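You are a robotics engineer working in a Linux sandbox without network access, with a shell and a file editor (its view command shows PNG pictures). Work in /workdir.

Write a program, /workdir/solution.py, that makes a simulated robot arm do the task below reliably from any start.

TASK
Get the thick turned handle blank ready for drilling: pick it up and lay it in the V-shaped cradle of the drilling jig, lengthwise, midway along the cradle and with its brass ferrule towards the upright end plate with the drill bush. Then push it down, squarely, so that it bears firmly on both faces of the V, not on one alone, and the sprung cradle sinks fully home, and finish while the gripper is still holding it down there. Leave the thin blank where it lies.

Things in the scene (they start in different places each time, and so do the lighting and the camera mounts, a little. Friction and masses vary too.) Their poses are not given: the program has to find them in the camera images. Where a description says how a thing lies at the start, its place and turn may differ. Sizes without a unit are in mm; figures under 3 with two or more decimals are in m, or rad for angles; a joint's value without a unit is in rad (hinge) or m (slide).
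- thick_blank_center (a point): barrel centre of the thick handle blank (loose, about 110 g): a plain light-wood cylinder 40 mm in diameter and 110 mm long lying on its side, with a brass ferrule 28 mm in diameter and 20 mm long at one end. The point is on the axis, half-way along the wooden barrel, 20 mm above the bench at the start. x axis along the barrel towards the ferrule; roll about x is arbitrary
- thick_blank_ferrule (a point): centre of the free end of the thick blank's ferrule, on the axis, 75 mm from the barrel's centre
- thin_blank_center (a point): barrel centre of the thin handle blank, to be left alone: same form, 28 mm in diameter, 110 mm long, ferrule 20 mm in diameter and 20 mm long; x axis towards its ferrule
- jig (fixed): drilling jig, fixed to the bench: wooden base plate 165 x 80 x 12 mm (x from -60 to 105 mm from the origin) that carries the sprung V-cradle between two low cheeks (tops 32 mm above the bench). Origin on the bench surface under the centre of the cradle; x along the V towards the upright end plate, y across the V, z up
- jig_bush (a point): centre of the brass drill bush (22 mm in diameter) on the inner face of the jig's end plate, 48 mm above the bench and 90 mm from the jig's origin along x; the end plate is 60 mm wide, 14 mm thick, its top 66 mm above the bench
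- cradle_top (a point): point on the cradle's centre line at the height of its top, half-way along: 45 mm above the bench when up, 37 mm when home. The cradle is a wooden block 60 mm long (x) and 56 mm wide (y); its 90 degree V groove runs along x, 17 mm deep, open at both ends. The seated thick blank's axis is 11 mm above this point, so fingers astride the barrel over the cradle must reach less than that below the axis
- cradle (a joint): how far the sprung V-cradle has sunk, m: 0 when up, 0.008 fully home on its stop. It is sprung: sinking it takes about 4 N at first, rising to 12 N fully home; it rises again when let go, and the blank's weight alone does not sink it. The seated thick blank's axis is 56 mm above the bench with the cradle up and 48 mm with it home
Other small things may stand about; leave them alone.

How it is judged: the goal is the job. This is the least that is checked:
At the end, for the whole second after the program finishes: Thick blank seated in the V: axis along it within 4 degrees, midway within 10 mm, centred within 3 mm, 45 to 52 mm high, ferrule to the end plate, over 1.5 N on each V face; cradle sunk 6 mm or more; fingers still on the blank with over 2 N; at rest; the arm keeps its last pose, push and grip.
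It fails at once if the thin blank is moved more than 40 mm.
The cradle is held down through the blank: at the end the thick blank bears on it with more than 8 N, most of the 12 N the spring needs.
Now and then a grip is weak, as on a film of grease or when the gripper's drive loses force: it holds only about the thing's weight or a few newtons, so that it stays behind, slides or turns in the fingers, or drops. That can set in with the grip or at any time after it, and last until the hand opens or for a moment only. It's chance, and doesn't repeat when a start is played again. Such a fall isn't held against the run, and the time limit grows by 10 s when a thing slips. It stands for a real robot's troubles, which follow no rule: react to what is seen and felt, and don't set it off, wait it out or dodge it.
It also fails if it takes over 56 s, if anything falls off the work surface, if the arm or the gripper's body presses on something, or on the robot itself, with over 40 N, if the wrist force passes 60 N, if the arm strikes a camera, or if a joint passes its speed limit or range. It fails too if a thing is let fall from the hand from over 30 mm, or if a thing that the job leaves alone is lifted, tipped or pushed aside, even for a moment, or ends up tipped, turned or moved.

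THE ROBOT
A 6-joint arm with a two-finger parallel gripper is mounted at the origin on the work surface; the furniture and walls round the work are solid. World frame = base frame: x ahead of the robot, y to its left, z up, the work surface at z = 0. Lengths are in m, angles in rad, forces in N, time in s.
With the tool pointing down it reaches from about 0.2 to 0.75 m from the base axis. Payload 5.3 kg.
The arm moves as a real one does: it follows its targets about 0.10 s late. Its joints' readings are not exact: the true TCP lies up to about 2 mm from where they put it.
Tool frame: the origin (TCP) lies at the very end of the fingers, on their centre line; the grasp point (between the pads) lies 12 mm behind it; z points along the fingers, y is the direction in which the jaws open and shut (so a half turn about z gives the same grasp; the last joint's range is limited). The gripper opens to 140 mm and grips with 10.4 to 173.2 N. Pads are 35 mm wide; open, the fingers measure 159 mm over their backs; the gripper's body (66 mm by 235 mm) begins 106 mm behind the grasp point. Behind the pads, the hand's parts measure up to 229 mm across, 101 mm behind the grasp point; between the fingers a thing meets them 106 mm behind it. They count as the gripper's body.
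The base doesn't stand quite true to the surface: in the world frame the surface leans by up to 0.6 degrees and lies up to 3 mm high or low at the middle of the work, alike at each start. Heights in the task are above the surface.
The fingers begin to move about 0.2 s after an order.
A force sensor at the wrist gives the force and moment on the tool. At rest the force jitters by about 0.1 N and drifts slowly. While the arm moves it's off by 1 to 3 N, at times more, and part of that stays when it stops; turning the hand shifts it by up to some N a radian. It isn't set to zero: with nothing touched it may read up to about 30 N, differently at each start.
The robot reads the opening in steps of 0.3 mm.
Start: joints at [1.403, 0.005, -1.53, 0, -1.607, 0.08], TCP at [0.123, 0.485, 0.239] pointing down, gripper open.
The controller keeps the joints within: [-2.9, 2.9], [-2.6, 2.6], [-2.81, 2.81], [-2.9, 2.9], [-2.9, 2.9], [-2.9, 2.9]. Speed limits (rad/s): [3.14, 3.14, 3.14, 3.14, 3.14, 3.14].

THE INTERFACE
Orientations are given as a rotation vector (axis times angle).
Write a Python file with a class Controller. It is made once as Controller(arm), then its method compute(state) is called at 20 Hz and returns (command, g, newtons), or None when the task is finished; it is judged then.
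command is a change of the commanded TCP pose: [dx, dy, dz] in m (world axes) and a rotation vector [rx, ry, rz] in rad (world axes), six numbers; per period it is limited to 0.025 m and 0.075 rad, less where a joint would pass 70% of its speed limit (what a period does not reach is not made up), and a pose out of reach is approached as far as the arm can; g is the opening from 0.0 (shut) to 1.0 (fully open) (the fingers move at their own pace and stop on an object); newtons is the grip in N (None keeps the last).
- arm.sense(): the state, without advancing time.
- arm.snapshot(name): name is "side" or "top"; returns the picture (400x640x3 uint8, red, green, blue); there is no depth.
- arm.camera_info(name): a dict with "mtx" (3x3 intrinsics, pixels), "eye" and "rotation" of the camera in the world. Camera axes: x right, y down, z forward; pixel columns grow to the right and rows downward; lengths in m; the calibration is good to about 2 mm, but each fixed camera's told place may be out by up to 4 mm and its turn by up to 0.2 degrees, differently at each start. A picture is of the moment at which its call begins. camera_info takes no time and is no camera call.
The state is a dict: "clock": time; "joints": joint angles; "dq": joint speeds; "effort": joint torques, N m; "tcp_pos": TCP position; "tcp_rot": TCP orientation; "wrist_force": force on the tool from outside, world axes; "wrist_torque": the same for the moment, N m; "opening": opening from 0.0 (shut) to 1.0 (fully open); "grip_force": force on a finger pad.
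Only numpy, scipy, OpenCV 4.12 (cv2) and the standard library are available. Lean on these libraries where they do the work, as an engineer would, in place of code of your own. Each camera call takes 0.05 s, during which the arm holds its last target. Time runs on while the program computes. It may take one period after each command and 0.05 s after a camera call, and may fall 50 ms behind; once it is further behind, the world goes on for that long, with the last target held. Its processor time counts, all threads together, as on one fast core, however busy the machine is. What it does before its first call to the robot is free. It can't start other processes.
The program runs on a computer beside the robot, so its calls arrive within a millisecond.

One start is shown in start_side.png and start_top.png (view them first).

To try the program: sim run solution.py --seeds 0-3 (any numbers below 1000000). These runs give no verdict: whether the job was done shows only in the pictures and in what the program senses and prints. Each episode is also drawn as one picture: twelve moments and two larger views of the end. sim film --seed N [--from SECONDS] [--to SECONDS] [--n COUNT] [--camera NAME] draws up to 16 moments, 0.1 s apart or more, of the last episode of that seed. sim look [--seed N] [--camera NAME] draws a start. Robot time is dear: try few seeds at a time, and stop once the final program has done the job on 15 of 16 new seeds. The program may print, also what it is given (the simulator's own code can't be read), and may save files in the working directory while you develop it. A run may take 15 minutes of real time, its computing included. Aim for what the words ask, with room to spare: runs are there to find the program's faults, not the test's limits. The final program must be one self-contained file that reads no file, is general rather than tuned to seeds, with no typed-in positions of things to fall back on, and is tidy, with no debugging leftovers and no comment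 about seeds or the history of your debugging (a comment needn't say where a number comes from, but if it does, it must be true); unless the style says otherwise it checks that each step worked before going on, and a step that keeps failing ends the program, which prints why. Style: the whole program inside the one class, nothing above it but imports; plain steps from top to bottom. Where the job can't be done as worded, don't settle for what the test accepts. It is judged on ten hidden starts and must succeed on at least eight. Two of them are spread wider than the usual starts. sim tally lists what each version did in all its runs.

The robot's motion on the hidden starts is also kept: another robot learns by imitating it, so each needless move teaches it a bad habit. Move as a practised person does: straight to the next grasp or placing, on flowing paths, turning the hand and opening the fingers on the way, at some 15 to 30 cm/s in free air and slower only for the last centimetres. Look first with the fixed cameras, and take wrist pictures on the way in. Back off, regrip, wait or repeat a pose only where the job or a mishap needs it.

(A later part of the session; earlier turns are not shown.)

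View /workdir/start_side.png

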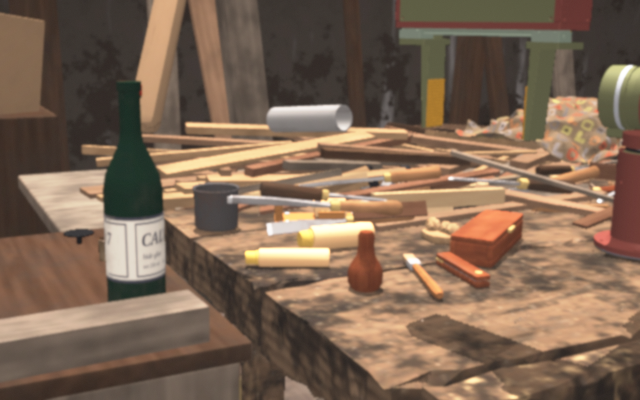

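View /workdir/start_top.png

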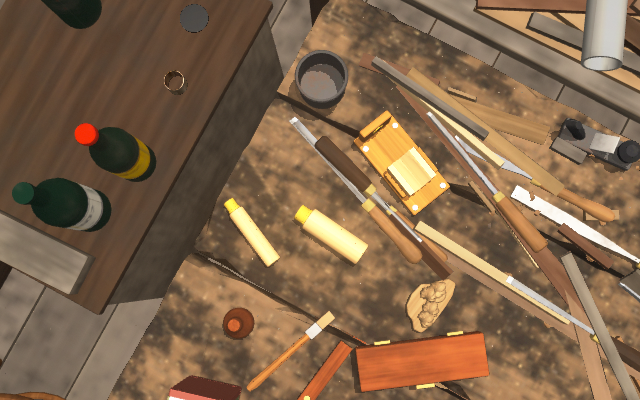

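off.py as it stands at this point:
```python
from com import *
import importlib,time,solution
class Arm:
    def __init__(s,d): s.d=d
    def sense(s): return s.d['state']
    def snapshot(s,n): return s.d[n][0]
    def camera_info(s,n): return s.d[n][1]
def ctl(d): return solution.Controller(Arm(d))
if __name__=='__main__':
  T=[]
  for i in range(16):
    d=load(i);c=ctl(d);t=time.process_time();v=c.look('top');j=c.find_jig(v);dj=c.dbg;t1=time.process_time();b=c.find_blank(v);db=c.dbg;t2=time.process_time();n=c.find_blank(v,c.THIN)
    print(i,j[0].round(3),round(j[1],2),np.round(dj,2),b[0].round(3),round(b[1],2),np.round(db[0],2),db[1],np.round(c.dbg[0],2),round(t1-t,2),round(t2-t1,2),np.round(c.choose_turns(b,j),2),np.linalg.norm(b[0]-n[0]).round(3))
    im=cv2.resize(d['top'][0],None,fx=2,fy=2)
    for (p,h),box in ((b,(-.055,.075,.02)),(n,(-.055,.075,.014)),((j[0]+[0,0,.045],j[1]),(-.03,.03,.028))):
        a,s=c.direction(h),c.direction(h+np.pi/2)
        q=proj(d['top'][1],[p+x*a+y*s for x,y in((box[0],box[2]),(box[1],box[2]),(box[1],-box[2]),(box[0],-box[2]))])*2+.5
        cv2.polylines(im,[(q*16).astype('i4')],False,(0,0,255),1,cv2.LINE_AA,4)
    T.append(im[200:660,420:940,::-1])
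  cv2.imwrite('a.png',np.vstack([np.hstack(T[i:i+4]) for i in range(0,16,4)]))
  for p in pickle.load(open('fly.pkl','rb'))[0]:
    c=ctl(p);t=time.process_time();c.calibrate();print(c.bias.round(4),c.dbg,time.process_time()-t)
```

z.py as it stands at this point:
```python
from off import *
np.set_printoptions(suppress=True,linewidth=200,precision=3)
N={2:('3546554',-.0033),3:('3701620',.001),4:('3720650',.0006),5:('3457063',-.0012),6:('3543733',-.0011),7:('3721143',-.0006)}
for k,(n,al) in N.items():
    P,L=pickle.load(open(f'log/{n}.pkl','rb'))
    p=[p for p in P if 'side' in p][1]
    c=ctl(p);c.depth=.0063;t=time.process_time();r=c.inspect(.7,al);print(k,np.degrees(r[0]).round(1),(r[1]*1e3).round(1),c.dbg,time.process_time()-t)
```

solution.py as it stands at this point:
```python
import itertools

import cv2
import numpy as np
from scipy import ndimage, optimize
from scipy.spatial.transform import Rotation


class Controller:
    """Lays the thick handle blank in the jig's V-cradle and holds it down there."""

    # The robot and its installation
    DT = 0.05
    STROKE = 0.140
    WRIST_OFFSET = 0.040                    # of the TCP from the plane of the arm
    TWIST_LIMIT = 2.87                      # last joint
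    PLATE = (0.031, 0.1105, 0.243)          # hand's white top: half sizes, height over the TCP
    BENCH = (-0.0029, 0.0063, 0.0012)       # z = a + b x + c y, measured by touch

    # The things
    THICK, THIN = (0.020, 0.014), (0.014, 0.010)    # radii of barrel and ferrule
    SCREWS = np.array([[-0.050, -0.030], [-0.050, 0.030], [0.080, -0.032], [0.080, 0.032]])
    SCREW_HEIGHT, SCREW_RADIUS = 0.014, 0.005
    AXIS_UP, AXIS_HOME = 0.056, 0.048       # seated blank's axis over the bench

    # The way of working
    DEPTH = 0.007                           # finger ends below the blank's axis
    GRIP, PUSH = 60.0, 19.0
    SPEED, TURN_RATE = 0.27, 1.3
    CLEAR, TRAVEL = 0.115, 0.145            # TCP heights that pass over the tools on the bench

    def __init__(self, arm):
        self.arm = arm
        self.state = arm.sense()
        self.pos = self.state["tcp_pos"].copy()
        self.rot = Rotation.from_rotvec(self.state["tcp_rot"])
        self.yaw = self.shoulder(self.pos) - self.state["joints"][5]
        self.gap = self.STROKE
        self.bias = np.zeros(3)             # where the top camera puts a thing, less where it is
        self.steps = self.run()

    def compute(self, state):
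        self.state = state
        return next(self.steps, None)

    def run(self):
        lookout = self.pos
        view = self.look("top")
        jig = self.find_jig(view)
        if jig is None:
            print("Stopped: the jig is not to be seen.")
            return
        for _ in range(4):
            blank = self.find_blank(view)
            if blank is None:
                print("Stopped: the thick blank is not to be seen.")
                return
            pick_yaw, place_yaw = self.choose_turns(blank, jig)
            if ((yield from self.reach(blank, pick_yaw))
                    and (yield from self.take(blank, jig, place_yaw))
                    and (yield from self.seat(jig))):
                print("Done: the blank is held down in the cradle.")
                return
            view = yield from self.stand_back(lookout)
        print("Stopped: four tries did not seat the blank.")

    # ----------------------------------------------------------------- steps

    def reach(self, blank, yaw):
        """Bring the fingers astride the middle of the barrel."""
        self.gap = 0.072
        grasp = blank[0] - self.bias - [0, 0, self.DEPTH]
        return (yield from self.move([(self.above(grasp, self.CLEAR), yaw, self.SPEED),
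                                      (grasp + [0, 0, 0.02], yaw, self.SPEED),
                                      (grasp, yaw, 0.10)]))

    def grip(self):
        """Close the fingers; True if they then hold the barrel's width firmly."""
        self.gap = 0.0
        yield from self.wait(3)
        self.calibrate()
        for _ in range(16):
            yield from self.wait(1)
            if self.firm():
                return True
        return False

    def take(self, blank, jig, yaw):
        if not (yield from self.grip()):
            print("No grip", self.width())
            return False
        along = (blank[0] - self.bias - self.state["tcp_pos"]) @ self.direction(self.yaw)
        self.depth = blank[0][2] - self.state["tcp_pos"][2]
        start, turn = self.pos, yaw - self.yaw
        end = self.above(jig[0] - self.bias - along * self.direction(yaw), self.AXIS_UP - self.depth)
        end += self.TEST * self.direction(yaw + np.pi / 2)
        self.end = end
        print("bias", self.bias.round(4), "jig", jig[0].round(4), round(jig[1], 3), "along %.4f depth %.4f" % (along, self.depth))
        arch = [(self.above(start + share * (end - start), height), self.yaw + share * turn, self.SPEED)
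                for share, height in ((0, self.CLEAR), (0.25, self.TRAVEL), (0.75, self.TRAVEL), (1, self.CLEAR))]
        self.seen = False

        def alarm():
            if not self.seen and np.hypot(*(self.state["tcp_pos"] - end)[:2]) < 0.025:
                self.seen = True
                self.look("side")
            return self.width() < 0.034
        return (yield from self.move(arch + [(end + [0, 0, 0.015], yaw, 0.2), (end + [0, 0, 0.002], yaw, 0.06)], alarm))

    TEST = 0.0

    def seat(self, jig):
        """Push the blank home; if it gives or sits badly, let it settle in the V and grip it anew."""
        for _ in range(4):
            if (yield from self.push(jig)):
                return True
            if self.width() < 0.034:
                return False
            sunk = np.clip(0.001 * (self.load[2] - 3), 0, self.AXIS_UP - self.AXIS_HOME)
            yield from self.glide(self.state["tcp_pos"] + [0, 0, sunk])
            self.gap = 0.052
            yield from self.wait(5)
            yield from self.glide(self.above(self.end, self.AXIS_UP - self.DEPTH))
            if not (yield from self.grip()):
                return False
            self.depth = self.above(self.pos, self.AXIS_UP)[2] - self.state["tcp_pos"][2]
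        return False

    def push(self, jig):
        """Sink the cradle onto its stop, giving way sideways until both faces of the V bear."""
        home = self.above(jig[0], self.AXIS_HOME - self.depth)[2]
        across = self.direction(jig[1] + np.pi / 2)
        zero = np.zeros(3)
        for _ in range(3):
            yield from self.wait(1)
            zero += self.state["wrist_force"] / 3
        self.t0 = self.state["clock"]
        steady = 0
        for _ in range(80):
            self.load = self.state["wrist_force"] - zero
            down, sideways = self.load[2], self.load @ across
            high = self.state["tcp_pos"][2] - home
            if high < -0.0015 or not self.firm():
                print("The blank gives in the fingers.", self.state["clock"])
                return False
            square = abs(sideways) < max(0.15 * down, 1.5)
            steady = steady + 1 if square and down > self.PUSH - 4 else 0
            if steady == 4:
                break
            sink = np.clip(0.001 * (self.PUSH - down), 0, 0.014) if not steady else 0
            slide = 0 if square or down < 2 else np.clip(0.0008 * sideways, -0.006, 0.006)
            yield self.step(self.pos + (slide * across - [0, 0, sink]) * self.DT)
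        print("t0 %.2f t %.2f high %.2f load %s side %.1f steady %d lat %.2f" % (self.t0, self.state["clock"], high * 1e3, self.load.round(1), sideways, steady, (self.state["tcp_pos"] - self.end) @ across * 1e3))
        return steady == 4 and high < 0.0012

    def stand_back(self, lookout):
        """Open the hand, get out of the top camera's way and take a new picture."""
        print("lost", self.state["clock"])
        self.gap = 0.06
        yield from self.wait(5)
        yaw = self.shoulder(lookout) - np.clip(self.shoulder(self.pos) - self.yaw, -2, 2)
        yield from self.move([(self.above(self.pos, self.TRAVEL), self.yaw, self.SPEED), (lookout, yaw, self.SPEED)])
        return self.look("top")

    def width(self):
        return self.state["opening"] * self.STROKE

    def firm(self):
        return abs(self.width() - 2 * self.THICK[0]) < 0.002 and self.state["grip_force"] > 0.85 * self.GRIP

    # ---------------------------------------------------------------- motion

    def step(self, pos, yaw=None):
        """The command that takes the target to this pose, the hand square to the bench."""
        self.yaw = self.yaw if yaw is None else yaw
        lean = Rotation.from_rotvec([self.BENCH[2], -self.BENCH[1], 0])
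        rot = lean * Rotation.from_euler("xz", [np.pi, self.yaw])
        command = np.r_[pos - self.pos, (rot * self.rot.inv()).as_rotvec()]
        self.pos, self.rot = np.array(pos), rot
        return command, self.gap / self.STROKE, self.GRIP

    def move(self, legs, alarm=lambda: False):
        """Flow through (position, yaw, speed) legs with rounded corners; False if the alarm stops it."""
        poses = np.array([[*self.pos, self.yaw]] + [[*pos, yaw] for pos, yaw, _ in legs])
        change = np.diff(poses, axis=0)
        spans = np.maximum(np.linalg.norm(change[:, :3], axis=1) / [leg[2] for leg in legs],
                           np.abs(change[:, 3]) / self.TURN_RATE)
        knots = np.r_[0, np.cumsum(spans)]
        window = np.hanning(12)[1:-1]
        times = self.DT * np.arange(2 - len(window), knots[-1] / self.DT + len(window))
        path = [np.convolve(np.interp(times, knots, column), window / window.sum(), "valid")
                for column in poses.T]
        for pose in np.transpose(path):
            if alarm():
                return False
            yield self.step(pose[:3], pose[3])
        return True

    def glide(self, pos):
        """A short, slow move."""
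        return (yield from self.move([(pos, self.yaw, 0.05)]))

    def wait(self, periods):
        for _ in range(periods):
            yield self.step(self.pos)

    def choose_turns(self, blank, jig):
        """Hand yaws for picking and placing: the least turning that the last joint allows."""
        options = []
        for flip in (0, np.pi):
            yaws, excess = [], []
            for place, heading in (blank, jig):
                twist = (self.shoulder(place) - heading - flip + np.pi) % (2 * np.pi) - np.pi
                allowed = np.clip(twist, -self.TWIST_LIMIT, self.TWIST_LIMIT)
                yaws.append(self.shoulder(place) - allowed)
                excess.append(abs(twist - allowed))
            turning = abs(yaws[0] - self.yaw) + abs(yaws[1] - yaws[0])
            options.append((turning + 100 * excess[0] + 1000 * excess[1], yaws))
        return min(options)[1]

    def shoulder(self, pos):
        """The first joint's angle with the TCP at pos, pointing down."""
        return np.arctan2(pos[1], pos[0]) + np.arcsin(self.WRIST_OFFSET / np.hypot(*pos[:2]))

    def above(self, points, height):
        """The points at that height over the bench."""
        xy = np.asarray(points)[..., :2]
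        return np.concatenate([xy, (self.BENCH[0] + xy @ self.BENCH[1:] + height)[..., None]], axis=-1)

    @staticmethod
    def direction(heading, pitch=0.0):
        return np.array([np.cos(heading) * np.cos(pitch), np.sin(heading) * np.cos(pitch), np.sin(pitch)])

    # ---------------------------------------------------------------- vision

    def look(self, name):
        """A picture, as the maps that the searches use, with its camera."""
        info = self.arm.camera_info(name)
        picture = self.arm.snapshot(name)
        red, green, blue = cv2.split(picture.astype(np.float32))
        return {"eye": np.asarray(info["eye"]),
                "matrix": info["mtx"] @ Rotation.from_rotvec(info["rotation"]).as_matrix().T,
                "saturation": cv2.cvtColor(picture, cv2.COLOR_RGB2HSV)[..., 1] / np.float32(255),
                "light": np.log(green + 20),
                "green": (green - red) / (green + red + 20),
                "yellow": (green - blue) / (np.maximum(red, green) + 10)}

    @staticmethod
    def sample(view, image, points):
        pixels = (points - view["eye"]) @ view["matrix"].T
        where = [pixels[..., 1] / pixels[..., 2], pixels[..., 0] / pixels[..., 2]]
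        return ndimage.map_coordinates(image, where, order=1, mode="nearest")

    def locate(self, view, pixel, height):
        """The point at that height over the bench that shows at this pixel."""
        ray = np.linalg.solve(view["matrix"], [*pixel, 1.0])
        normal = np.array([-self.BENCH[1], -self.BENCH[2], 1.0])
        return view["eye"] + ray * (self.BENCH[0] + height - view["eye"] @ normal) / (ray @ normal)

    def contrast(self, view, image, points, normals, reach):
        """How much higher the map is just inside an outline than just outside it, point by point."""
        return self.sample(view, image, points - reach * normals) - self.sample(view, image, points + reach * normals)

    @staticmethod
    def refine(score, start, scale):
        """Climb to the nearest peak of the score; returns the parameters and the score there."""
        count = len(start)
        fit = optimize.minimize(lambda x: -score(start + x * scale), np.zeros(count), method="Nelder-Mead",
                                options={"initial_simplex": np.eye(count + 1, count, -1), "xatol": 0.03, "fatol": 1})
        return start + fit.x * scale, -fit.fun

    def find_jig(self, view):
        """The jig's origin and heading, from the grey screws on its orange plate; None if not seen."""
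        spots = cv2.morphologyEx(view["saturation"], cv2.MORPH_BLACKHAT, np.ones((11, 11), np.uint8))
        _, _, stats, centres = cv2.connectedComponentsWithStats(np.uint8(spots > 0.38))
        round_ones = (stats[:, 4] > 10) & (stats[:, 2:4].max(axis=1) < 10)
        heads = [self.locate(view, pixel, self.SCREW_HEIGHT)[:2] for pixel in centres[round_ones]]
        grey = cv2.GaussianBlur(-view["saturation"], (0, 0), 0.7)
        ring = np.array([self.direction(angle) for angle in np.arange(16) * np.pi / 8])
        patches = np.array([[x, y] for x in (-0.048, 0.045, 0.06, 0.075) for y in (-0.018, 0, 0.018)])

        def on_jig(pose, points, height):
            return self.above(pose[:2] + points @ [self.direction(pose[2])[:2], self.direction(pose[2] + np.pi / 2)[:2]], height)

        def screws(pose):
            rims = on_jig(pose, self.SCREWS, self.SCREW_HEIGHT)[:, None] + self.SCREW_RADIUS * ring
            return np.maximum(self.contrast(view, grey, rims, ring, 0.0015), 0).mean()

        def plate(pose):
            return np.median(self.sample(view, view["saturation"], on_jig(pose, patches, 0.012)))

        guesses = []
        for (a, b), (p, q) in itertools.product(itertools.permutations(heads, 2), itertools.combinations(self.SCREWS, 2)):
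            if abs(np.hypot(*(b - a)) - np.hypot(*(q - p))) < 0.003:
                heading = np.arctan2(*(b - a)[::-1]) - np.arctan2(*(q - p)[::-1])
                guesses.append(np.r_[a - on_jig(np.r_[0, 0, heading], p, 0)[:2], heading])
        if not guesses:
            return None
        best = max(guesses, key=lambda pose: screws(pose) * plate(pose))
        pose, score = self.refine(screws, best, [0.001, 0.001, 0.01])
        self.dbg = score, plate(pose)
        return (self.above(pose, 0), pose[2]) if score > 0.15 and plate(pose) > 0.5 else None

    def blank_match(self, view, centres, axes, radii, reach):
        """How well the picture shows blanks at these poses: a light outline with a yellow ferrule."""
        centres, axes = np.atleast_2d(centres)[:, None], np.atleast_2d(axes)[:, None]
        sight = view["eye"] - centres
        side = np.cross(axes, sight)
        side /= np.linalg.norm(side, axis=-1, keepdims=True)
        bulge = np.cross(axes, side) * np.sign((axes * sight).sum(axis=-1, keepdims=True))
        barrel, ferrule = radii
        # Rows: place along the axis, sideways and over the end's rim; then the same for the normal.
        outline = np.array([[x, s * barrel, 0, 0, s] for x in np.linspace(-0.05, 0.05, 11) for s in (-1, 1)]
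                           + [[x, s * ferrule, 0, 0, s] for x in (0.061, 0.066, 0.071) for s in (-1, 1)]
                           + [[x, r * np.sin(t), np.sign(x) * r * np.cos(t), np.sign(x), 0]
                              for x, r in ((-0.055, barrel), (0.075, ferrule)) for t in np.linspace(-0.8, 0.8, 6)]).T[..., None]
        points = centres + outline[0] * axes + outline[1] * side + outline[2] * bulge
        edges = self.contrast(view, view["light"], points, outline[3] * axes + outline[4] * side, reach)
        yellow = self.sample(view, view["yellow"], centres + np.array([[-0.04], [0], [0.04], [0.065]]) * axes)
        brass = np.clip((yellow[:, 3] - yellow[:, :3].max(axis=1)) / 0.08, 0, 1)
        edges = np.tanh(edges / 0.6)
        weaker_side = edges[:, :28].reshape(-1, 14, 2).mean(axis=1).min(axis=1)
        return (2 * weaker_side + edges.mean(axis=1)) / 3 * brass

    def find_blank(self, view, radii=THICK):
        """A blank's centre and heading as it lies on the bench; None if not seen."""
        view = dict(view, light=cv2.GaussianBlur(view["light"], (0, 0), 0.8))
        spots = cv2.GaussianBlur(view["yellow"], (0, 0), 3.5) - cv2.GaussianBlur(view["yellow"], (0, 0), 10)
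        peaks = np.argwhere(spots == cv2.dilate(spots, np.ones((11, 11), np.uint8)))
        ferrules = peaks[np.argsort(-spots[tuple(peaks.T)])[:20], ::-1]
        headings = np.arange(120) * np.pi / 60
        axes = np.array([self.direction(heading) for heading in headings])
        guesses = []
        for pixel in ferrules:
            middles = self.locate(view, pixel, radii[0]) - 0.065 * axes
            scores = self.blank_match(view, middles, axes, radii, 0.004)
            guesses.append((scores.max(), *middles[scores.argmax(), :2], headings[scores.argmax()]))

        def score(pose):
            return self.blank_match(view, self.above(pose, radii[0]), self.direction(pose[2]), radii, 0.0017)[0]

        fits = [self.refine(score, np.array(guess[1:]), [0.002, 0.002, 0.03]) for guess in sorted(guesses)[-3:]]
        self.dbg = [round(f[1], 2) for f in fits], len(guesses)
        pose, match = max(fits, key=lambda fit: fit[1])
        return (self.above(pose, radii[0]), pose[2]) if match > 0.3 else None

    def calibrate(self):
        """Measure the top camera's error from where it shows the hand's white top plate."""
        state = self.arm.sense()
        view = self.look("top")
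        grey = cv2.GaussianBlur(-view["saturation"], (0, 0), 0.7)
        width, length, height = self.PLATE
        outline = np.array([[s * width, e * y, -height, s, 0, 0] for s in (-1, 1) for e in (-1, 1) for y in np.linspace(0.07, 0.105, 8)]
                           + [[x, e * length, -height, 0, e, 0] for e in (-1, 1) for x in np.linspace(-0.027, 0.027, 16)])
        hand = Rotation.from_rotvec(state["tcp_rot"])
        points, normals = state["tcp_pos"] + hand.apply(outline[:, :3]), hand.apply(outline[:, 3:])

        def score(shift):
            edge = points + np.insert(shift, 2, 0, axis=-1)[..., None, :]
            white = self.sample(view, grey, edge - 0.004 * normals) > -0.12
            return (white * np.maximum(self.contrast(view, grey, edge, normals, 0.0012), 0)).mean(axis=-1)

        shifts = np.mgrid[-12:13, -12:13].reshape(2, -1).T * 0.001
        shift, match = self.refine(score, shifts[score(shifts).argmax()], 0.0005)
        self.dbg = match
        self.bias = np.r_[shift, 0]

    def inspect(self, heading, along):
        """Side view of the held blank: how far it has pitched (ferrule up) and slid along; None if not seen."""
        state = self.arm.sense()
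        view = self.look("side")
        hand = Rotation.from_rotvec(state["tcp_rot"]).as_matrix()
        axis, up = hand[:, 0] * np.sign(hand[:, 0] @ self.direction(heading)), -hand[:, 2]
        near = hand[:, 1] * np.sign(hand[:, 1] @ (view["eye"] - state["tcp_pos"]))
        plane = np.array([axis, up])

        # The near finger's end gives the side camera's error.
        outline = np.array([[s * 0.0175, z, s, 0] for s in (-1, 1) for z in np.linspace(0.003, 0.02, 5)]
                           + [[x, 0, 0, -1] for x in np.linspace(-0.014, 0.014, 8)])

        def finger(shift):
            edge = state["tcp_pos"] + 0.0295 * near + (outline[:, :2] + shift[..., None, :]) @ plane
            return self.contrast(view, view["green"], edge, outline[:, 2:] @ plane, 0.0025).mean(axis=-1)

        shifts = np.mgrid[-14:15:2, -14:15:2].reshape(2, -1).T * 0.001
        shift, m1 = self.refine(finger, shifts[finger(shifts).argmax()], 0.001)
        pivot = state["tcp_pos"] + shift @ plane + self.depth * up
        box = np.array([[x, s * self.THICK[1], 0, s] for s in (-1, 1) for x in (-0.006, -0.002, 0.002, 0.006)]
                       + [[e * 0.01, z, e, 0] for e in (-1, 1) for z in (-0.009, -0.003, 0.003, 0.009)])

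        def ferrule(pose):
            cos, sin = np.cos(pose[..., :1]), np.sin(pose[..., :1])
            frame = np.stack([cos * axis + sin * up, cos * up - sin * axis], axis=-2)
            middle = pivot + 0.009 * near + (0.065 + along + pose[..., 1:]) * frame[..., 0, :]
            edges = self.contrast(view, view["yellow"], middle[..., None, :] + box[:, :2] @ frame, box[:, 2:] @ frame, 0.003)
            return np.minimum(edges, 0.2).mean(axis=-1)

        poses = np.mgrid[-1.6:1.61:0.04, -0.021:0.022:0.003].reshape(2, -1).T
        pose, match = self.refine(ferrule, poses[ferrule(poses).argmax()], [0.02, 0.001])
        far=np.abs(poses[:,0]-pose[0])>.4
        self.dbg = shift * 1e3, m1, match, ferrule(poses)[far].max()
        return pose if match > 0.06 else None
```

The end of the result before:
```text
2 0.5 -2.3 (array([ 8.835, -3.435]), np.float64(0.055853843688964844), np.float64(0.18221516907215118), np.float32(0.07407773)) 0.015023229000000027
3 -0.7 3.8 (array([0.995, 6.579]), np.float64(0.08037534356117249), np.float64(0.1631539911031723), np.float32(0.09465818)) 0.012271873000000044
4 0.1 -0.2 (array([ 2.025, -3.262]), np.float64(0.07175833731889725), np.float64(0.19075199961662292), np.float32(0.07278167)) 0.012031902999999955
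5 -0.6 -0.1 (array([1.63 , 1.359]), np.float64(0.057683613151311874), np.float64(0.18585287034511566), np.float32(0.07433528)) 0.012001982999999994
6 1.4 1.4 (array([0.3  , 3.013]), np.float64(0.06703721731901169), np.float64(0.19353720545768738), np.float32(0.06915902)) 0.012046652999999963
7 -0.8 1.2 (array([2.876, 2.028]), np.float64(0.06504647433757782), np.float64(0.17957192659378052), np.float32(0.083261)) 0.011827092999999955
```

```bash
cd /workdir; cp solution.py v2.py; cat > solution.py <<'E'
import itertools

import cv2
import numpy as np
from scipy import ndimage, optimize
from scipy.spatial.transform import Rotation


class Controller:
    """Lays the thick handle blank in the jig's V-cradle and holds it down there.

    The steps are generators that yield one command per period and return whether they worked.
    A pose of a thing is (point, heading), as the top camera sees it.
    """

    # The robot and its installation
    DT = 0.05
    STROKE = 0.140
    WRIST_OFFSET = 0.040                    # of the TCP from the plane of the arm
    TWIST_LIMIT = 2.86                      # last joint
    PLATE = (0.031, 0.1105, 0.243)          # hand's white top: half sizes, height over the TCP
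    BENCH = (-0.0029, 0.0063, 0.0012)       # z = a + b x + c y, measured by touch

    # The things
    THICK, THIN = (0.020, 0.014), (0.014, 0.010)    # radii of barrel and ferrule
    FERRULE = 0.065                         # its middle, from the barrel's centre
    SCREWS = np.array([[-0.050, -0.030], [-0.050, 0.030], [0.080, -0.032], [0.080, 0.032]])
    SCREW_HEIGHT, SCREW_RADIUS = 0.014, 0.005
    AXIS_UP, AXIS_HOME = 0.056, 0.048       # seated blank's axis over the bench

    # The way of working
    DEPTH = 0.007                           # finger ends below the blank's axis
    BALANCE = 0.006                         # grip towards the ferrule, the heavier end
    GRIP, LIGHT_GRIP, PUSH = 80.0, 10.4, 19.0
    SPEED, TURN_RATE = 0.27, 1.3
    CLEAR, TRAVEL = 0.115, 0.148            # TCP heights that pass over the tools on the bench

    def __init__(self, arm):
        self.arm = arm
        self.state = arm.sense()
        self.pos = self.state["tcp_pos"].copy()                 # the commanded pose and grip
        self.rot = Rotation.from_rotvec(self.state["tcp_rot"])
        self.yaw = self.shoulder(self.pos) - self.state["joints"][5]
        self.gap, self.newtons = self.STROKE, self.GRIP
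        self.bias = np.zeros(3)             # where the top camera puts a thing, less where it is
        self.along = self.depth = 0.0       # held barrel's centre, ahead of and over the TCP
        self.zero = self.state["wrist_force"]                   # the reading with nothing touched
        self.steps = self.run()

    def compute(self, state):
        self.state = state
        return next(self.steps, None)

    def run(self):
        lookout = self.pos
        view = self.look("top")
        jig = self.find_jig(view)
        if jig is None:
            print("Stopped: the jig is not to be seen.")
            return
        for attempt in range(4):
            if attempt:
                view = yield from self.stand_back(lookout)
            blank = self.find_blank(view, jig)
            if blank is None:
                print("Stopped: the thick blank is not to be seen.")
                return
            pick_yaw, place_yaw = self.choose_turns(blank, jig)
            if not (yield from self.reach(blank, pick_yaw, careful=attempt > 0)):
                continue
            if not (yield from self.fetch(blank, jig, place_yaw)):
                continue
            if (yield from self.seat(jig)):
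                print("Done: the blank is held down in the cradle.")
                return
        print("Stopped: four tries did not seat the blank.")

    # ----------------------------------------------------------------- steps

    def reach(self, blank, yaw, careful):
        """Bring the fingers astride the barrel; slower where a fall may have left it among other things."""
        centre, heading = blank
        grasp = centre - self.bias + self.BALANCE * self.direction(heading) - [0, 0, self.DEPTH]
        self.gap = 0.060 + 0.04 * abs(np.sin(yaw - heading))
        self.zero = self.state["wrist_force"]
        legs = [(self.above(grasp, max(self.CLEAR, grasp[2] + 0.04)), yaw, self.SPEED),
                (grasp + [0, 0, 0.02], yaw, 0.07 if careful else self.SPEED),
                (grasp, yaw, 0.05 if careful else 0.10)]
        calibrated = False
        for command in self.path(legs):
            yield command
            if not calibrated and self.distance(grasp) < 0.08:
                calibrated = True
                self.calibrate()
            if self.load()[2] > 15:
                print("The fingers met something on the way down.")
                yield self.step(self.state["tcp_pos"] + [0, 0, 0.005])
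                return False
        return True

    def fetch(self, blank, jig, yaw):
        """Grip the blank and carry it to the cradle; a grip that fades at the lift is made anew."""
        grasp, pick_yaw = self.pos, self.yaw
        for _ in range(3):
            if not (yield from self.grip(blank[0][2])):
                return False
            self.along = (blank[0] - self.bias - self.state["tcp_pos"]) @ self.direction(blank[1])
            outcome, pitch = yield from self.carry(jig, yaw)
            if outcome == "arrived":
                return True
            print(f"The blank was not carried over: {outcome}.")
            if outcome == "dropped":
                return False
            yield from self.put_back(grasp, pick_yaw, blank[1], pitch)
            if outcome != "weak grip" or not self.holding():
                return False
            self.gap = 0.056
            yield from self.wait(8)
        return False

    def grip(self, axis_height):
        """Close the fingers; True if they then have the barrel between them."""
        self.gap, self.newtons = 0.0, self.GRIP
        for _ in range(16):
            yield from self.wait(1)
            if self.firm():
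                break
        self.depth = axis_height - self.state["tcp_pos"][2]
        if not self.holding():
            print("The fingers did not close on the barrel.")
        return self.holding()

    def carry(self, jig, yaw):
        """Arch over the tools and down to the V, looking on the way; returns (outcome, blank's pitch)."""
        start, turn = self.pos, yaw - self.yaw
        end = self.seat_place(jig)
        legs = [(self.above(start + share * (end - start), height), self.yaw + share * turn, self.SPEED)
                for share, height in ((0, self.CLEAR), (0.25, self.TRAVEL), (0.75, self.TRAVEL), (1, self.CLEAR))]
        legs += [(end + [0, 0, 0.015], yaw, 0.2), (end + [0, 0, 0.001], yaw, 0.06)]
        calibrated, inspected, weak, readings = False, False, 0, []
        for command in self.path(legs):
            yield command
            weak = 0 if self.firm() else weak + 1
            if not self.holding():
                return "dropped", 0.0
            if weak > 2 and self.distance(start) < 0.01 < self.distance(end):
                return "weak grip", 0.0
            if self.state["tcp_pos"][2] > end[2] + 0.006:
                readings.append(self.state["wrist_force"])
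            if not calibrated and self.distance(end) < 0.08:
                calibrated = True
                self.calibrate()
            elif not inspected and self.distance(end) < 0.025 and abs(yaw - self.yaw) < 0.2:
                inspected = True
                pitch, slide = self.inspect(jig[1])
                if abs(pitch) > 0.45:
                    return "turned in the fingers", pitch
                if abs(pitch) > 0.08 or abs(slide) > 0.006:
                    print("The blank has shifted in the fingers.")
                    self.along += slide
                    end = self.seat_place(jig) + [0, 0, 0.004 + 0.04 * abs(pitch)]
                    yield from self.path([(self.above(end, self.pos[2]), yaw, 0.1), (end, yaw, 0.1)])
                    readings = [self.state["wrist_force"]]
                    break
        self.zero = np.median(readings[-4:], axis=0)
        return "arrived", 0.0

    def seat(self, jig):
        """Push the blank home; if it gives or sits badly, let it settle in the V and grip it anew."""
        for _ in range(4):
            if (yield from self.push(jig)):
                return True
            if not self.holding():
                print("The blank has left the fingers.")
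                return False
            rest = self.above(self.state["tcp_pos"], self.AXIS_UP - self.DEPTH)
            yield from self.ease_off()
            self.gap = 0.052
            yield from self.wait(4)
            yield from self.path([(rest, self.yaw, 0.05)])
            for _ in range(30):
                if abs(self.state["tcp_pos"][2] - rest[2]) < 0.001:
                    break
                yield from self.wait(1)
            self.zero = self.state["wrist_force"]
            if not (yield from self.grip(rest[2] + self.DEPTH)):
                return False
        return False

    def push(self, jig):
        """Sink the cradle onto its stop, giving way sideways until both faces of the V bear."""
        home = self.above(jig[0], self.AXIS_HOME - self.depth)[2]
        across = self.direction(jig[1] + np.pi / 2)
        steady = 0
        for _ in range(100):
            down, sideways = self.load()[2], self.load() @ across
            high = self.state["tcp_pos"][2] - home
            if high < -0.0015 or not self.firm():
                print("The blank gives in the fingers.")
                return False
            square = abs(sideways) < max(0.12 * down, 1.2)
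            steady = steady + 1 if square and down > self.PUSH - 2 else 0
            if steady == 4:
                break
            sink = 0 if steady else np.clip(0.0011 * (self.PUSH - down), 0, 0.015)
            slide = 0 if square or down < 2 else np.clip(0.0008 * sideways, -0.006, 0.006)
            yield self.step(self.pos + (slide * across - [0, 0, sink]) * self.DT)
        print(f"Push {down:.1f} N, sideways {sideways:.1f} N, {1000 * high:.1f} mm over home.")
        return steady == 4 and high < 0.001

    def ease_off(self):
        """Rise until the hand follows, so that the cradle comes up gently."""
        height = self.state["tcp_pos"][2]
        for _ in range(12):
            if self.load()[2] < 2 or self.state["tcp_pos"][2] > height + 0.001:
                return
            yield self.step(self.pos + [0, 0, 0.04 * self.DT])

    def put_back(self, grasp, yaw, heading, pitch):
        """Lay the blank where it was taken; if it hangs, tip it flat over its low end in a light grip."""
        reach = 0.072 + self.along if pitch < 0 else self.along - 0.055
        arc = [grasp + reach * (1 - np.cos(angle)) * self.direction(heading) + [0, 0, reach * np.sin(-angle)]
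               for angle in np.linspace(pitch, 0, 6)]
        if pitch:
            high = self.TRAVEL + arc[0][2] - grasp[2]
            yield from self.path([(self.above(self.pos, high), self.yaw, self.SPEED),
                                  (self.above(arc[0], high), yaw, self.SPEED), (arc[0] + [0, 0, 0.02], yaw, 0.2)])
            self.newtons = self.LIGHT_GRIP
        yield from self.path([(arc[0] + [0, 0, 0.015], yaw, 0.15)] + [(point, yaw, 0.06) for point in arc])

    def stand_back(self, lookout):
        """Let go, get out of the top camera's way and take a new picture."""
        self.gap = 0.056
        if self.holding():
            yield from self.wait(6)
        yaw = self.shoulder(lookout) - np.clip(self.shoulder(self.pos) - self.yaw, -2.5, 2.5)
        yield from self.path([(self.above(self.pos, max(self.TRAVEL, self.pos[2])), self.yaw, self.SPEED),
                              (lookout, yaw, self.SPEED)])
        return self.look("top")

    # --------------------------------------------------------------- feeling

    def load(self):
        return self.state["wrist_force"] - self.zero

    def holding(self):
        return 0.035 < self.state["opening"] * self.STROKE < 0.046

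    def firm(self):
        """The pads lie flat on the barrel with the full grip."""
        return (abs(self.state["opening"] * self.STROKE - 0.0395) < 0.0015
                and self.state["grip_force"] > 0.85 * self.GRIP)

    def distance(self, point):
        """Of the TCP from the point, seen from above."""
        return np.hypot(*(self.state["tcp_pos"] - point)[:2])

    # ---------------------------------------------------------------- motion

    def step(self, pos, yaw=None):
        """The command that takes the target towards this pose, the hand square to the bench."""
        self.yaw = self.yaw if yaw is None else yaw
        lean = Rotation.from_rotvec([self.BENCH[2], -self.BENCH[1], 0])
        turn = (lean * Rotation.from_euler("xz", [np.pi, self.yaw]) * self.rot.inv()).as_rotvec()
        shift = pos - self.pos
        shift = shift / max(1, np.linalg.norm(shift) / 0.020)
        turn = turn / max(1, np.linalg.norm(turn) / 0.072)
        self.pos, self.rot = self.pos + shift, Rotation.from_rotvec(turn) * self.rot
        return np.r_[shift, turn], self.gap / self.STROKE, self.newtons

    def wait(self, periods):
        for _ in range(periods):
            yield self.step(self.pos)

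    def path(self, legs):
        """Flow through (position, yaw, speed) legs with rounded corners, taking up any new camera bias."""
        poses = np.array([[*self.pos, self.yaw]] + [[*pos, yaw] for pos, yaw, _ in legs])
        change = np.diff(poses, axis=0)
        spans = np.maximum(np.linalg.norm(change[:, :3], axis=1) / [leg[2] for leg in legs],
                           np.abs(change[:, 3]) / self.TURN_RATE)
        knots = np.r_[0, np.cumsum(spans)]
        window = np.hanning(12)[1:-1]
        times = self.DT * np.arange(2 - len(window), knots[-1] / self.DT + len(window))
        track = np.transpose([np.convolve(np.interp(times, knots, column), window / window.sum(), "valid")
                              for column in poses.T])
        planned, trim = self.bias, np.zeros(3)
        index, clock = 0, self.arm.sense()["clock"]
        while index < len(track) - 1:
            now = self.arm.sense()["clock"]
            index = min(index + (2 if now - clock > 1.5 * self.DT else 1), len(track) - 1)  # make up a picture's time
            clock = now
            trim += 0.3 * (planned - self.bias - trim)
            yield self.step(track[index, :3] + trim, track[index, 3])

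    def choose_turns(self, blank, jig):
        """Hand yaws for picking and placing: the least turning that the last joint allows.

        Where its range falls short, the pick is made a little askew and the closing pads square the blank.
        """
        options = []
        for flip in (0, np.pi):
            yaws, excess = [], []
            for place, heading in (blank, jig):
                twist = (self.shoulder(place) - heading - flip + np.pi) % (2 * np.pi) - np.pi
                allowed = np.clip(twist, -self.TWIST_LIMIT, self.TWIST_LIMIT)
                yaws.append(self.shoulder(place) - allowed)
                excess.append(abs(twist - allowed))
            turning = abs(yaws[0] - self.yaw) + abs(yaws[1] - yaws[0])
            options.append((turning + 100 * excess[0] + 2000 * excess[1], yaws))
        return min(options)[1]

    def seat_place(self, jig):
        """Where the TCP is when the held blank just lies in the raised cradle."""
        return self.above(jig[0] - self.bias - self.along * self.direction(jig[1]), self.AXIS_UP - self.depth)

    def shoulder(self, pos):
        """The first joint's angle with the TCP at pos, pointing down."""
        return np.arctan2(pos[1], pos[0]) + np.arcsin(self.WRIST_OFFSET / np.hypot(*pos[:2]))

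    def above(self, points, height):
        """The points at that height over the bench."""
        xy = np.asarray(points)[..., :2]
        return np.concatenate([xy, (self.BENCH[0] + xy @ self.BENCH[1:] + height)[..., None]], axis=-1)

    @staticmethod
    def direction(heading):
        return np.array([np.cos(heading), np.sin(heading), 0.0])

    # ---------------------------------------------------------------- vision

    def look(self, name):
        """A picture, as the maps that the searches use, with its camera."""
        info = self.arm.camera_info(name)
        picture = self.arm.snapshot(name)
        red, green, blue = cv2.split(picture.astype(np.float32))
        saturation = cv2.cvtColor(picture, cv2.COLOR_RGB2HSV)[..., 1] / np.float32(255)
        return {"eye": np.asarray(info["eye"]),
                "matrix": info["mtx"] @ Rotation.from_rotvec(info["rotation"]).as_matrix().T,
                "grey": cv2.GaussianBlur(1 - saturation, (0, 0), 0.7),
                "light": cv2.GaussianBlur(np.log(green + 20), (0, 0), 0.8),
                "green": (green - red) / (green + red + 20),
                "yellow": (green - blue) / (np.maximum(red, green) + 10)}

    @staticmethod
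    def sample(view, name, points):
        pixels = (points - view["eye"]) @ view["matrix"].T
        where = [pixels[..., 1] / pixels[..., 2], pixels[..., 0] / pixels[..., 2]]
        return ndimage.map_coordinates(view[name], where, order=1, mode="nearest")

    def contrast(self, view, name, points, normals, reach):
        """How much higher the map is just inside an outline than just outside it, point by point."""
        return self.sample(view, name, points - reach * normals) - self.sample(view, name, points + reach * normals)

    def locate(self, view, pixel, height):
        """The point at that height over the bench that shows at this pixel."""
        ray = np.linalg.solve(view["matrix"], [*pixel, 1.0])
        normal = np.array([-self.BENCH[1], -self.BENCH[2], 1.0])
        return view["eye"] + ray * (self.BENCH[0] + height - view["eye"] @ normal) / (ray @ normal)

    @staticmethod
    def refine(score, start, scale):
        """Climb to the nearest peak of the score; returns the parameters and the score there."""
        count = len(start)
        fit = optimize.minimize(lambda x: -score(start + x * scale), np.zeros(count), method="Nelder-Mead",
                                options={"initial_simplex": np.eye(count + 1, count, -1), "xatol": 0.03, "fatol": 1})
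        return start + fit.x * scale, -fit.fun

    def find_jig(self, view):
        """The jig's pose, from the grey screws on its orange plate; None if not seen."""
        spots = cv2.morphologyEx(view["grey"], cv2.MORPH_TOPHAT, np.ones((11, 11), np.uint8))
        _, _, stats, centres = cv2.connectedComponentsWithStats(np.uint8(spots > 0.3))
        small = (stats[:, cv2.CC_STAT_AREA] > 8) & (stats[:, 2:4].max(axis=1) < 10)
        heads = [self.locate(view, pixel, self.SCREW_HEIGHT)[:2] for pixel in centres[small]]
        ring = np.array([self.direction(angle) for angle in np.arange(16) * np.pi / 8])
        bare = np.array([[x, y] for x in (-0.048, 0.045, 0.06, 0.075) for y in (-0.018, 0, 0.018)])

        def on_jig(pose, points, height):
            cos, sin = np.cos(pose[2]), np.sin(pose[2])
            return self.above(pose[:2] + points @ [[cos, sin], [-sin, cos]], height)

        def screws(pose):
            rims = on_jig(pose, self.SCREWS, self.SCREW_HEIGHT)[:, None] + self.SCREW_RADIUS * ring
            return np.maximum(self.contrast(view, "grey", rims, ring, 0.0015), 0).mean()

        def plate(pose):
            return 1 - np.median(self.sample(view, "grey", on_jig(pose, bare, 0.012)))

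        def cradle(pose):
            return np.median(self.sample(view, "grey", on_jig(pose, np.mgrid[-2:3, -2:3].reshape(2, -1).T * 0.01, 0.045)))

        guesses = []
        for (a, b), (p, q) in itertools.product(itertools.permutations(heads, 2), itertools.combinations(self.SCREWS, 2)):
            if abs(np.hypot(*(b - a)) - np.hypot(*(q - p))) < 0.003:
                heading = np.arctan2(*(b - a)[::-1]) - np.arctan2(*(q - p)[::-1])
                guesses.append(np.r_[a - on_jig(np.r_[0, 0, heading], p, 0)[:2], heading])
        if not guesses:
            return None
        best = max(guesses, key=lambda pose: screws(pose) * plate(pose) * cradle(pose))
        pose, match = self.refine(screws, best, [0.001, 0.001, 0.01])
        self.dbg = match, plate(pose), cradle(pose), len(heads)
        return (self.above(pose, 0), pose[2]) if match > 0.15 and plate(pose) > 0.4 else None

    def blank_match(self, view, centres, axes, radii, reach):
        """How well the picture shows blanks at these poses: a light outline with a yellow ferrule."""
        centres, axes = np.atleast_2d(centres)[:, None], np.atleast_2d(axes)[:, None]
        sight = view["eye"] - centres
        side = np.cross(axes, sight)
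        side /= np.linalg.norm(side, axis=-1, keepdims=True)
        bulge = np.cross(axes, side) * np.sign((axes * sight).sum(axis=-1, keepdims=True))
        barrel, ferrule = radii
        # Each point: its place along the axis, sideways and round an end's rim; its normal, along and sideways.
        flanks = [[x, s * (barrel if x < 0.055 else ferrule), 0, 0, s]
                  for x in [*np.linspace(-0.05, 0.05, 11), 0.061, 0.066, 0.071] for s in (-1, 1)]
        ends = [[x, r * np.sin(t), np.sign(x) * r * np.cos(t), np.sign(x), 0]
                for x, r in ((-0.055, barrel), (0.075, ferrule)) for t in np.linspace(-0.8, 0.8, 6)]
        outline = np.transpose(flanks + ends)[..., None]
        points = centres + outline[0] * axes + outline[1] * side + outline[2] * bulge
        edges = np.tanh(self.contrast(view, "light", points, outline[3] * axes + outline[4] * side, reach) / 0.5)
        weaker_flank = edges[:, :len(flanks)].reshape(len(edges), -1, 2).mean(axis=1).min(axis=1)
        yellow = self.sample(view, "yellow", centres + np.array([[-0.04], [0], [0.04], [self.FERRULE]]) * axes)
        brass = np.clip((yellow[:, 3] - yellow[:, :3].max(axis=1)) / 0.08, 0, 1)
        return (weaker_flank + 2 * edges.mean(axis=1)) / 3 * brass

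    def find_blank(self, view, jig):
        """The thick blank's pose, on the bench or in the cradle; None if not seen."""
        spots = cv2.GaussianBlur(view["yellow"], (0, 0), 3.5) - cv2.GaussianBlur(view["yellow"], (0, 0), 10)
        peaks = np.argwhere(spots == cv2.dilate(spots, np.ones((11, 11), np.uint8)))
        headings = np.arange(120) * np.pi / 60
        axes = np.array([self.direction(heading) for heading in headings])
        guesses = []
        for pixel in peaks[np.argsort(-spots[tuple(peaks.T)])[:20], ::-1]:
            centres = self.locate(view, pixel, self.THICK[0]) - self.FERRULE * axes
            scores = self.blank_match(view, centres, axes, self.THICK, 0.004)
            guesses.append((scores.max(), *centres[scores.argmax(), :2], headings[scores.argmax()]))

        def fit(guess, radii):
            def score(pose):
                return self.blank_match(view, self.above(pose, radii[0]), self.direction(pose[2]), radii, 0.002)[0]
            return self.refine(score, np.array(guess), [0.002, 0.002, 0.03])

        pose, match = max((fit(guess[1:], self.THICK) for guess in sorted(guesses)[-3:]), key=lambda found: found[1])
        self.dbg = sorted(fit(guess[1:], self.THICK)[1] for guess in sorted(guesses)[-3:]), fit(pose, self.THIN)[1]
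        if match < max(0.25, fit(pose, self.THIN)[1]):
            return None
        return self.above(pose, self.THICK[0]), pose[2]

    def calibrate(self):
        """Measure the top camera's bias from where it shows the hand's white top plate."""
        state = self.arm.sense()
        view = self.look("top")
        width, length, height = self.PLATE
        flanks = [[s * width, e * y, -height, s, 0, 0]
                  for s in (-1, 1) for e in (-1, 1) for y in np.linspace(0.07, 0.105, 8)]
        ends = [[x, e * length, -height, 0, e, 0] for e in (-1, 1) for x in np.linspace(-0.027, 0.027, 16)]
        outline, hand = np.array(flanks + ends), Rotation.from_rotvec(state["tcp_rot"])
        points, normals = state["tcp_pos"] + hand.apply(outline[:, :3]), hand.apply(outline[:, 3:])

        def score(shift):
            edge = points + np.insert(shift, 2, 0, axis=-1)[..., None, :]
            white = self.sample(view, "grey", edge - 0.004 * normals) > 0.88
            edges = white * np.maximum(self.contrast(view, "grey", edge, normals, 0.0012), 0)
            return np.sqrt(edges[..., :len(flanks)].mean(axis=-1) * edges[..., len(flanks):].mean(axis=-1))

        shifts = np.mgrid[-12:13, -12:13].reshape(2, -1).T * 0.001
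        shift, match = self.refine(score, shifts[score(shifts).argmax()], 0.0005)
        self.dbg = match
        if match > 0.07:
            self.bias = np.r_[shift, 0]

    def inspect(self, heading):
        """From the side camera: how far the held blank has pitched (ferrule up) and slid along its axis."""
        state = self.arm.sense()
        view = self.look("side")
        hand = Rotation.from_rotvec(state["tcp_rot"]).as_matrix()
        axis, up = hand[:, 0] * np.sign(hand[:, 0] @ self.direction(heading)), -hand[:, 2]
        near = hand[:, 1] * np.sign(hand[:, 1] @ (view["eye"] - state["tcp_pos"]))
        plane = np.array([axis, up])

        # The end of the near, green finger gives this camera's bias.
        tip = np.array([[s * 0.0175, z, s, 0] for s in (-1, 1) for z in np.linspace(0.003, 0.02, 5)]
                       + [[x, 0, 0, -1] for x in np.linspace(-0.014, 0.014, 8)])

        def finger(shift):
            edge = state["tcp_pos"] + 0.0295 * near + (tip[:, :2] + shift[..., None, :]) @ plane
            return self.contrast(view, "green", edge, tip[:, 2:] @ plane, 0.0025).mean(axis=-1)

        shifts = np.mgrid[-14:15:2, -14:15:2].reshape(2, -1).T * 0.001
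        shift, finger_match = self.refine(finger, shifts[finger(shifts).argmax()], 0.001)

        # The yellow ferrule, swung about the grip, gives the blank's place.
        pivot = state["tcp_pos"] + shift @ plane + self.depth * up + 0.005 * near
        box = np.array([[x, s * self.THICK[1], 0, s] for s in (-1, 1) for x in (-0.006, -0.002, 0.002, 0.006)]
                       + [[e * 0.01, z, e, 0] for e in (-1, 1) for z in (-0.009, -0.003, 0.003, 0.009)])

        def ferrule(pose):
            cos, sin = np.cos(pose[..., :1]), np.sin(pose[..., :1])
            frame = np.stack([cos * axis + sin * up, cos * up - sin * axis], axis=-2)
            middle = pivot + (self.FERRULE + self.along + pose[..., 1:]) * frame[..., 0, :]
            edge = middle[..., None, :] + box[:, :2] @ frame
            return np.minimum(self.contrast(view, "yellow", edge, box[:, 2:] @ frame, 0.003), 0.2).mean(axis=-1)

        poses = np.mgrid[-1.6:0.81:0.04, -0.021:0.022:0.003].reshape(2, -1).T
        pose, match = self.refine(ferrule, poses[ferrule(poses).argmax()], [0.02, 0.001])
        self.dbg = pose, finger_match, match
        if finger_match < 0.025 or match < 0.11:
            print("The side camera does not show the held blank clearly; going on by feel.")
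            return 0.0, 0.0
        return pose
E
cat > wrap.txt <<'E'

import pickle
_Base=Controller
class _Arm:
    def __init__(s,arm): s.a=arm; s.pics=[]
    def sense(s): return s.a.sense()
    def camera_info(s,n): return s.a.camera_info(n)
    def snapshot(s,n):
        st=s.a.sense(); im=s.a.snapshot(n); s.pics.append({n:(im,s.a.camera_info(n)),'state':st}); return im
class Controller(_Base):
    def __init__(s,arm):
        s.name='log/%07d.pkl'%(arm.camera_info('top')['eye'][0]*1e7); s.log=[]; print(s.name)
        super().__init__(_Arm(arm))
    def calibrate(s):
        super().calibrate(); print('  t %.2f cal'%s.state['clock'],(s.bias[:2]*1e3).round(1),'%.2f'%s.dbg)
    def inspect(s,h):
        r=super().inspect(h); print('  t %.2f z %.3f insp %.1f deg %.1f mm %.2f %.2f'%(s.state['clock'],s.state['tcp_pos'][2],np.degrees(s.dbg[0][0]),s.dbg[0][1]*1e3,*s.dbg[1:])); return r
    def find_blank(s,v,j):
        r=super().find_blank(v,j); print('  t %.2f blank'%s.state['clock'],r and (r[0].round(4),round(float(r[1]),2)),'jig',j[0].round(3),round(j[1],2)); return r
    def push(s,j):
        t=s.state['clock']; r=yield from super().push(j)
        d=(s.state['tcp_pos']-s.seat_place(j))*1e3
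        print('  push %.2f-%.2f along %.1f lat %.1f depth %.1f'%(t,s.state['clock'],d@s.direction(j[1]),d@s.direction(j[1]+np.pi/2),s.depth*1e3)); return r
    def run(s):
        yield from super().run()
        s.calibrate()
    def compute(s,st):
        r=super().compute(st); s.log.append(dict(st,cmd=s.pos.copy(),yaw=s.yaw,gap=s.gap))
        if r is None: pickle.dump((s.arm.pics,s.log),open(s.name,'wb'))
        return r
E
cat > z.py <<'E'
from off import *
for i in range(16):
    d=load(i);c=ctl(d);v=c.look('top');j=c.find_jig(v);dj=c.dbg;b=c.find_blank(v,j)
    print(i,j[0].round(4),round(j[1],3),np.round(dj,2),b[0].round(4),round(b[1],2),np.round(c.dbg[0],2),round(c.dbg[1],2))
E
python3 z.py; cat solution.py wrap.txt > dev.py; sim run dev.py --seeds 8-13 | grep -v drawn
```

```text
0 [0.5329 0.1693 0.0007] 0.603 [0.41 0.61 0.64 8.  ] [0.3766 0.3309 0.0199] 1.37 [0.23 0.32 0.78] 0.42
1 [0.5227 0.1916 0.0006] 0.864 [ 0.4   0.68  0.58 14.  ] [0.4041 0.3065 0.02  ] 3.96 [0.19 0.3  0.75] 0.41
2 [0.5188 0.1709 0.0006] 0.625 [ 0.41  0.61  0.7  10.  ] [0.3968 0.3789 0.0201] 5.77 [0.23 0.32 0.78] 0.5
3 [5.087e-01 1.647e-01 5.000e-04] 0.767 [ 0.39  0.61  0.67 17.  ] [0.5186 0.3706 0.0208] 1.21 [0.25 0.25 0.72] 0.4
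4 [0.5374 0.1767 0.0007] 0.62 [0.38 0.54 0.63 8.  ] [0.4136 0.375  0.0202] 0.67 [0.22 0.45 0.7 ] 0.43
5 [0.5356 0.1835 0.0007] 0.679 [ 0.44  0.63  0.64 11.  ] [0.3906 0.3776 0.02  ] 1.31 [0.2  0.22 0.71] 0.43
6 [0.5517 0.1643 0.0008] 0.654 [ 0.4   0.57  0.58 11.  ] [0.4184 0.3302 0.0201] 0.91 [0.21 0.28 0.6 ] 0.45
7 [0.5418 0.188  0.0007] 0.664 [0.44 0.66 0.53 9.  ] [0.3614 0.3085 0.0197] 5.1 [0.23 0.37 0.7 ] 0.51
8 [0.517  0.1869 0.0006] 0.819 [ 0.34  0.6   0.71 11.  ] [0.447  0.355  0.0203] 3.01 [0.25 0.26 0.68] 0.39
9 [0.5592 0.185  0.0008] 0.876 [ 0.42  0.61  0.66 11.  ] [0.4165 0.3415 0.0201] 5.45 [0.26 0.31 0.69] 0.44
10 [0.5431 0.1696 0.0007] 0.641 [0.4  0.59 0.61 6.  ] [0.3882 0.3818 0.02  ] 5.88 [0.16 0.33 0.7 ] 0.42
11 [0.5278 0.1867 0.0006] 0.756 [ 0.43  0.66  0.61 14.  ] [0.4141 0.2771 0.02  ] 0.57 [0.22 0.3  0.71] 0.43
12 [0.5149 0.1892 0.0006] 0.651 [0.39 0.61 0.6  9.  ] [0.4687 0.36   0.0205] 3.01 [0.22 0.29 0.54] 0.46
13 [0.5406 0.1658 0.0007] 0.874 [ 0.43  0.61  0.56 11.  ] [0.3911 0.342  0.02  ] 0.93 [0.27 0.33 0.68] 0.45
14 [0.5366 0.176  0.0007] 0.844 [0.43 0.62 0.61 7.  ] [0.427  0.3327 0.0202] 3.4 [0.22 0.26 0.69] 0.45
15 [0.5512 0.1762 0.0008] 0.614 [ 0.39  0.56  0.61 11.  ] [0.43   0.3517 0.0202] 0.24 [0.16 0.3  0.49] 0.41
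seed 8: ran (9.32 s, 0.17 s of it while the program computed)
  peaks (forces smoothed over 0.04 s; joint_speed as a share of its limit): {'wrist_N': 29.16, 'joint_speed': 0.4}
  printed:
    log/3446737.pkl
      t 0.00 blank (array([0.447 , 0.355 , 0.0203]), 3.01) jig [0.517 0.187 0.001] 0.82
      t 1.57 cal [0.4 0.1] 0.23
      t 4.47 cal [ 1.2 -1.2] 0.18
      t 5.02 z 0.133 insp -0.5 deg 5.0 mm 0.08 0.13
    The blank gives in the fingers.
      push 5.87-5.87 along 0.0 lat -0.9 depth 6.3
    Push 29.2 N, sideways 2.1 N, -0.5 mm over home.
      push 6.82-7.97 along 0.4 lat -0.1 depth 6.6
    Done: the blank is held down in the cradle.
      t 7.97 cal [ 0.9 -2. ] 0.22
seed 9: ran (10.91 s, 0.16 s of it while the program computed)
  peaks (forces smoothed over 0.04 s; joint_speed as a share of its limit): {'wrist_N': 23.21, 'joint_speed': 0.53}
  printed:
    log/3420621.pkl
      t 0.00 blank (array([0.4165, 0.3415, 0.0201]), 5.45) jig [0.559 0.185 0.001] 0.88
      t 1.76 cal [5.7 2.9] 0.28
      t 4.61 cal [5.9 1.4] 0.13
      t 5.01 z 0.126 insp -1.4 deg -1.8 mm 0.06 0.17
    Push 23.9 N, sideways 2.2 N, 2.7 mm over home.
      push 5.76-6.86 along -0.2 lat 1.0 depth 6.2
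    Push 23.2 N, sideways 2.4 N, -0.7 mm over home.
      push 8.31-9.56 along 2.5 lat 1.0 depth 6.1
    Done: the blank is held down in the cradle.
      t 9.56 cal [6.7 0.3] 0.21
seed 10: ran (7.59 s, 0.14 s of it while the program computed)
  peaks (forces smoothed over 0.04 s; joint_speed as a share of its limit): {'wrist_N': 18.35, 'joint_speed': 0.51}
  printed:
    log/3581507.pkl
      t 0.00 blank (array([0.3882, 0.3818, 0.02  ]), 5.88) jig [0.543 0.17  0.001] 0.64
      t 1.44 cal [1.5 1.5] 0.22
      t 4.14 cal [1.8 0.6] 0.14
      t 4.39 z 0.124 insp -1.2 deg -0.4 mm 0.04 0.16
    Push 19.8 N, sideways 0.7 N, 0.1 mm over home.
      push 5.09-6.24 along 0.6 lat -0.7 depth 6.2
    Done: the blank is held down in the cradle.
      t 6.24 cal [1.7 0.3] 0.18
seed 11: ran (7.5 s, 0.15 s of it while the program computed)
  peaks (forces smoothed over 0.04 s; joint_speed as a share of its limit): {'wrist_N': 25.65, 'joint_speed': 0.26}
  printed:
    log/3478666.pkl
      t 0.00 blank (array([0.4141, 0.2771, 0.02  ]), 0.57) jig [0.528 0.187 0.001] 0.76
      t 1.60 cal [-4.3 -0. ] 0.15
      t 3.85 cal [-4.2 -0.8] 0.13
      t 4.10 z 0.128 insp 0.5 deg -0.2 mm 0.04 0.18
    Push 27.6 N, sideways 1.4 N, -0.0 mm over home.
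      push 4.80-6.15 along 0.6 lat 0.4 depth 6.2
    Done: the blank is held down in the cradle.
      t 6.15 cal [-3.5 -1.5] 0.22
seed 12: ran (8.61 s, 0.16 s of it while the program computed)
  peaks (forces smoothed over 0.04 s; joint_speed as a share of its limit): {'wrist_N': 16.24, 'joint_speed': 0.54}
  printed:
    log/3513372.pkl
      t 0.00 blank (array([0.4687, 0.36  , 0.0205]), 3.01) jig [0.515 0.189 0.001] 0.65
      t 1.61 cal [1.  2.9] 0.27
      t 4.61 cal [1.  1.6] 0.17
      t 5.16 z 0.130 insp -0.3 deg 3.2 mm 0.09 0.14
    Push 19.7 N, sideways 1.2 N, 0.2 mm over home.
      push 6.01-7.26 along 0.4 lat 0.3 depth 6.2
    Done: the blank is held down in the cradle.
      t 7.26 cal [0.8 1.5] 0.14
seed 13: ran (7.52 s, 0.17 s of it while the program computed)
  peaks (forces smoothed over 0.04 s; joint_speed as a share of its limit): {'wrist_N': 22.98, 'joint_speed': 0.16}
  printed:
    log/3696057.pkl
      t 0.00 blank (array([0.3911, 0.342 , 0.02  ]), 0.93) jig [0.541 0.166 0.001] 0.87
      t 1.42 cal [1.9 1.4] 0.11
      t 3.97 cal [ 2.6 -0.4] 0.14
      t 4.22 z 0.125 insp -1.2 deg 1.7 mm 0.08 0.14
    Push 24.9 N, sideways 2.1 N, 0.1 mm over home.
      push 4.92-6.17 along 0.3 lat 0.7 depth 6.2
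    Done: the blank is held down in the cradle.
      t 6.17 cal [ 2.8 -0.9] 0.18
6 run
```

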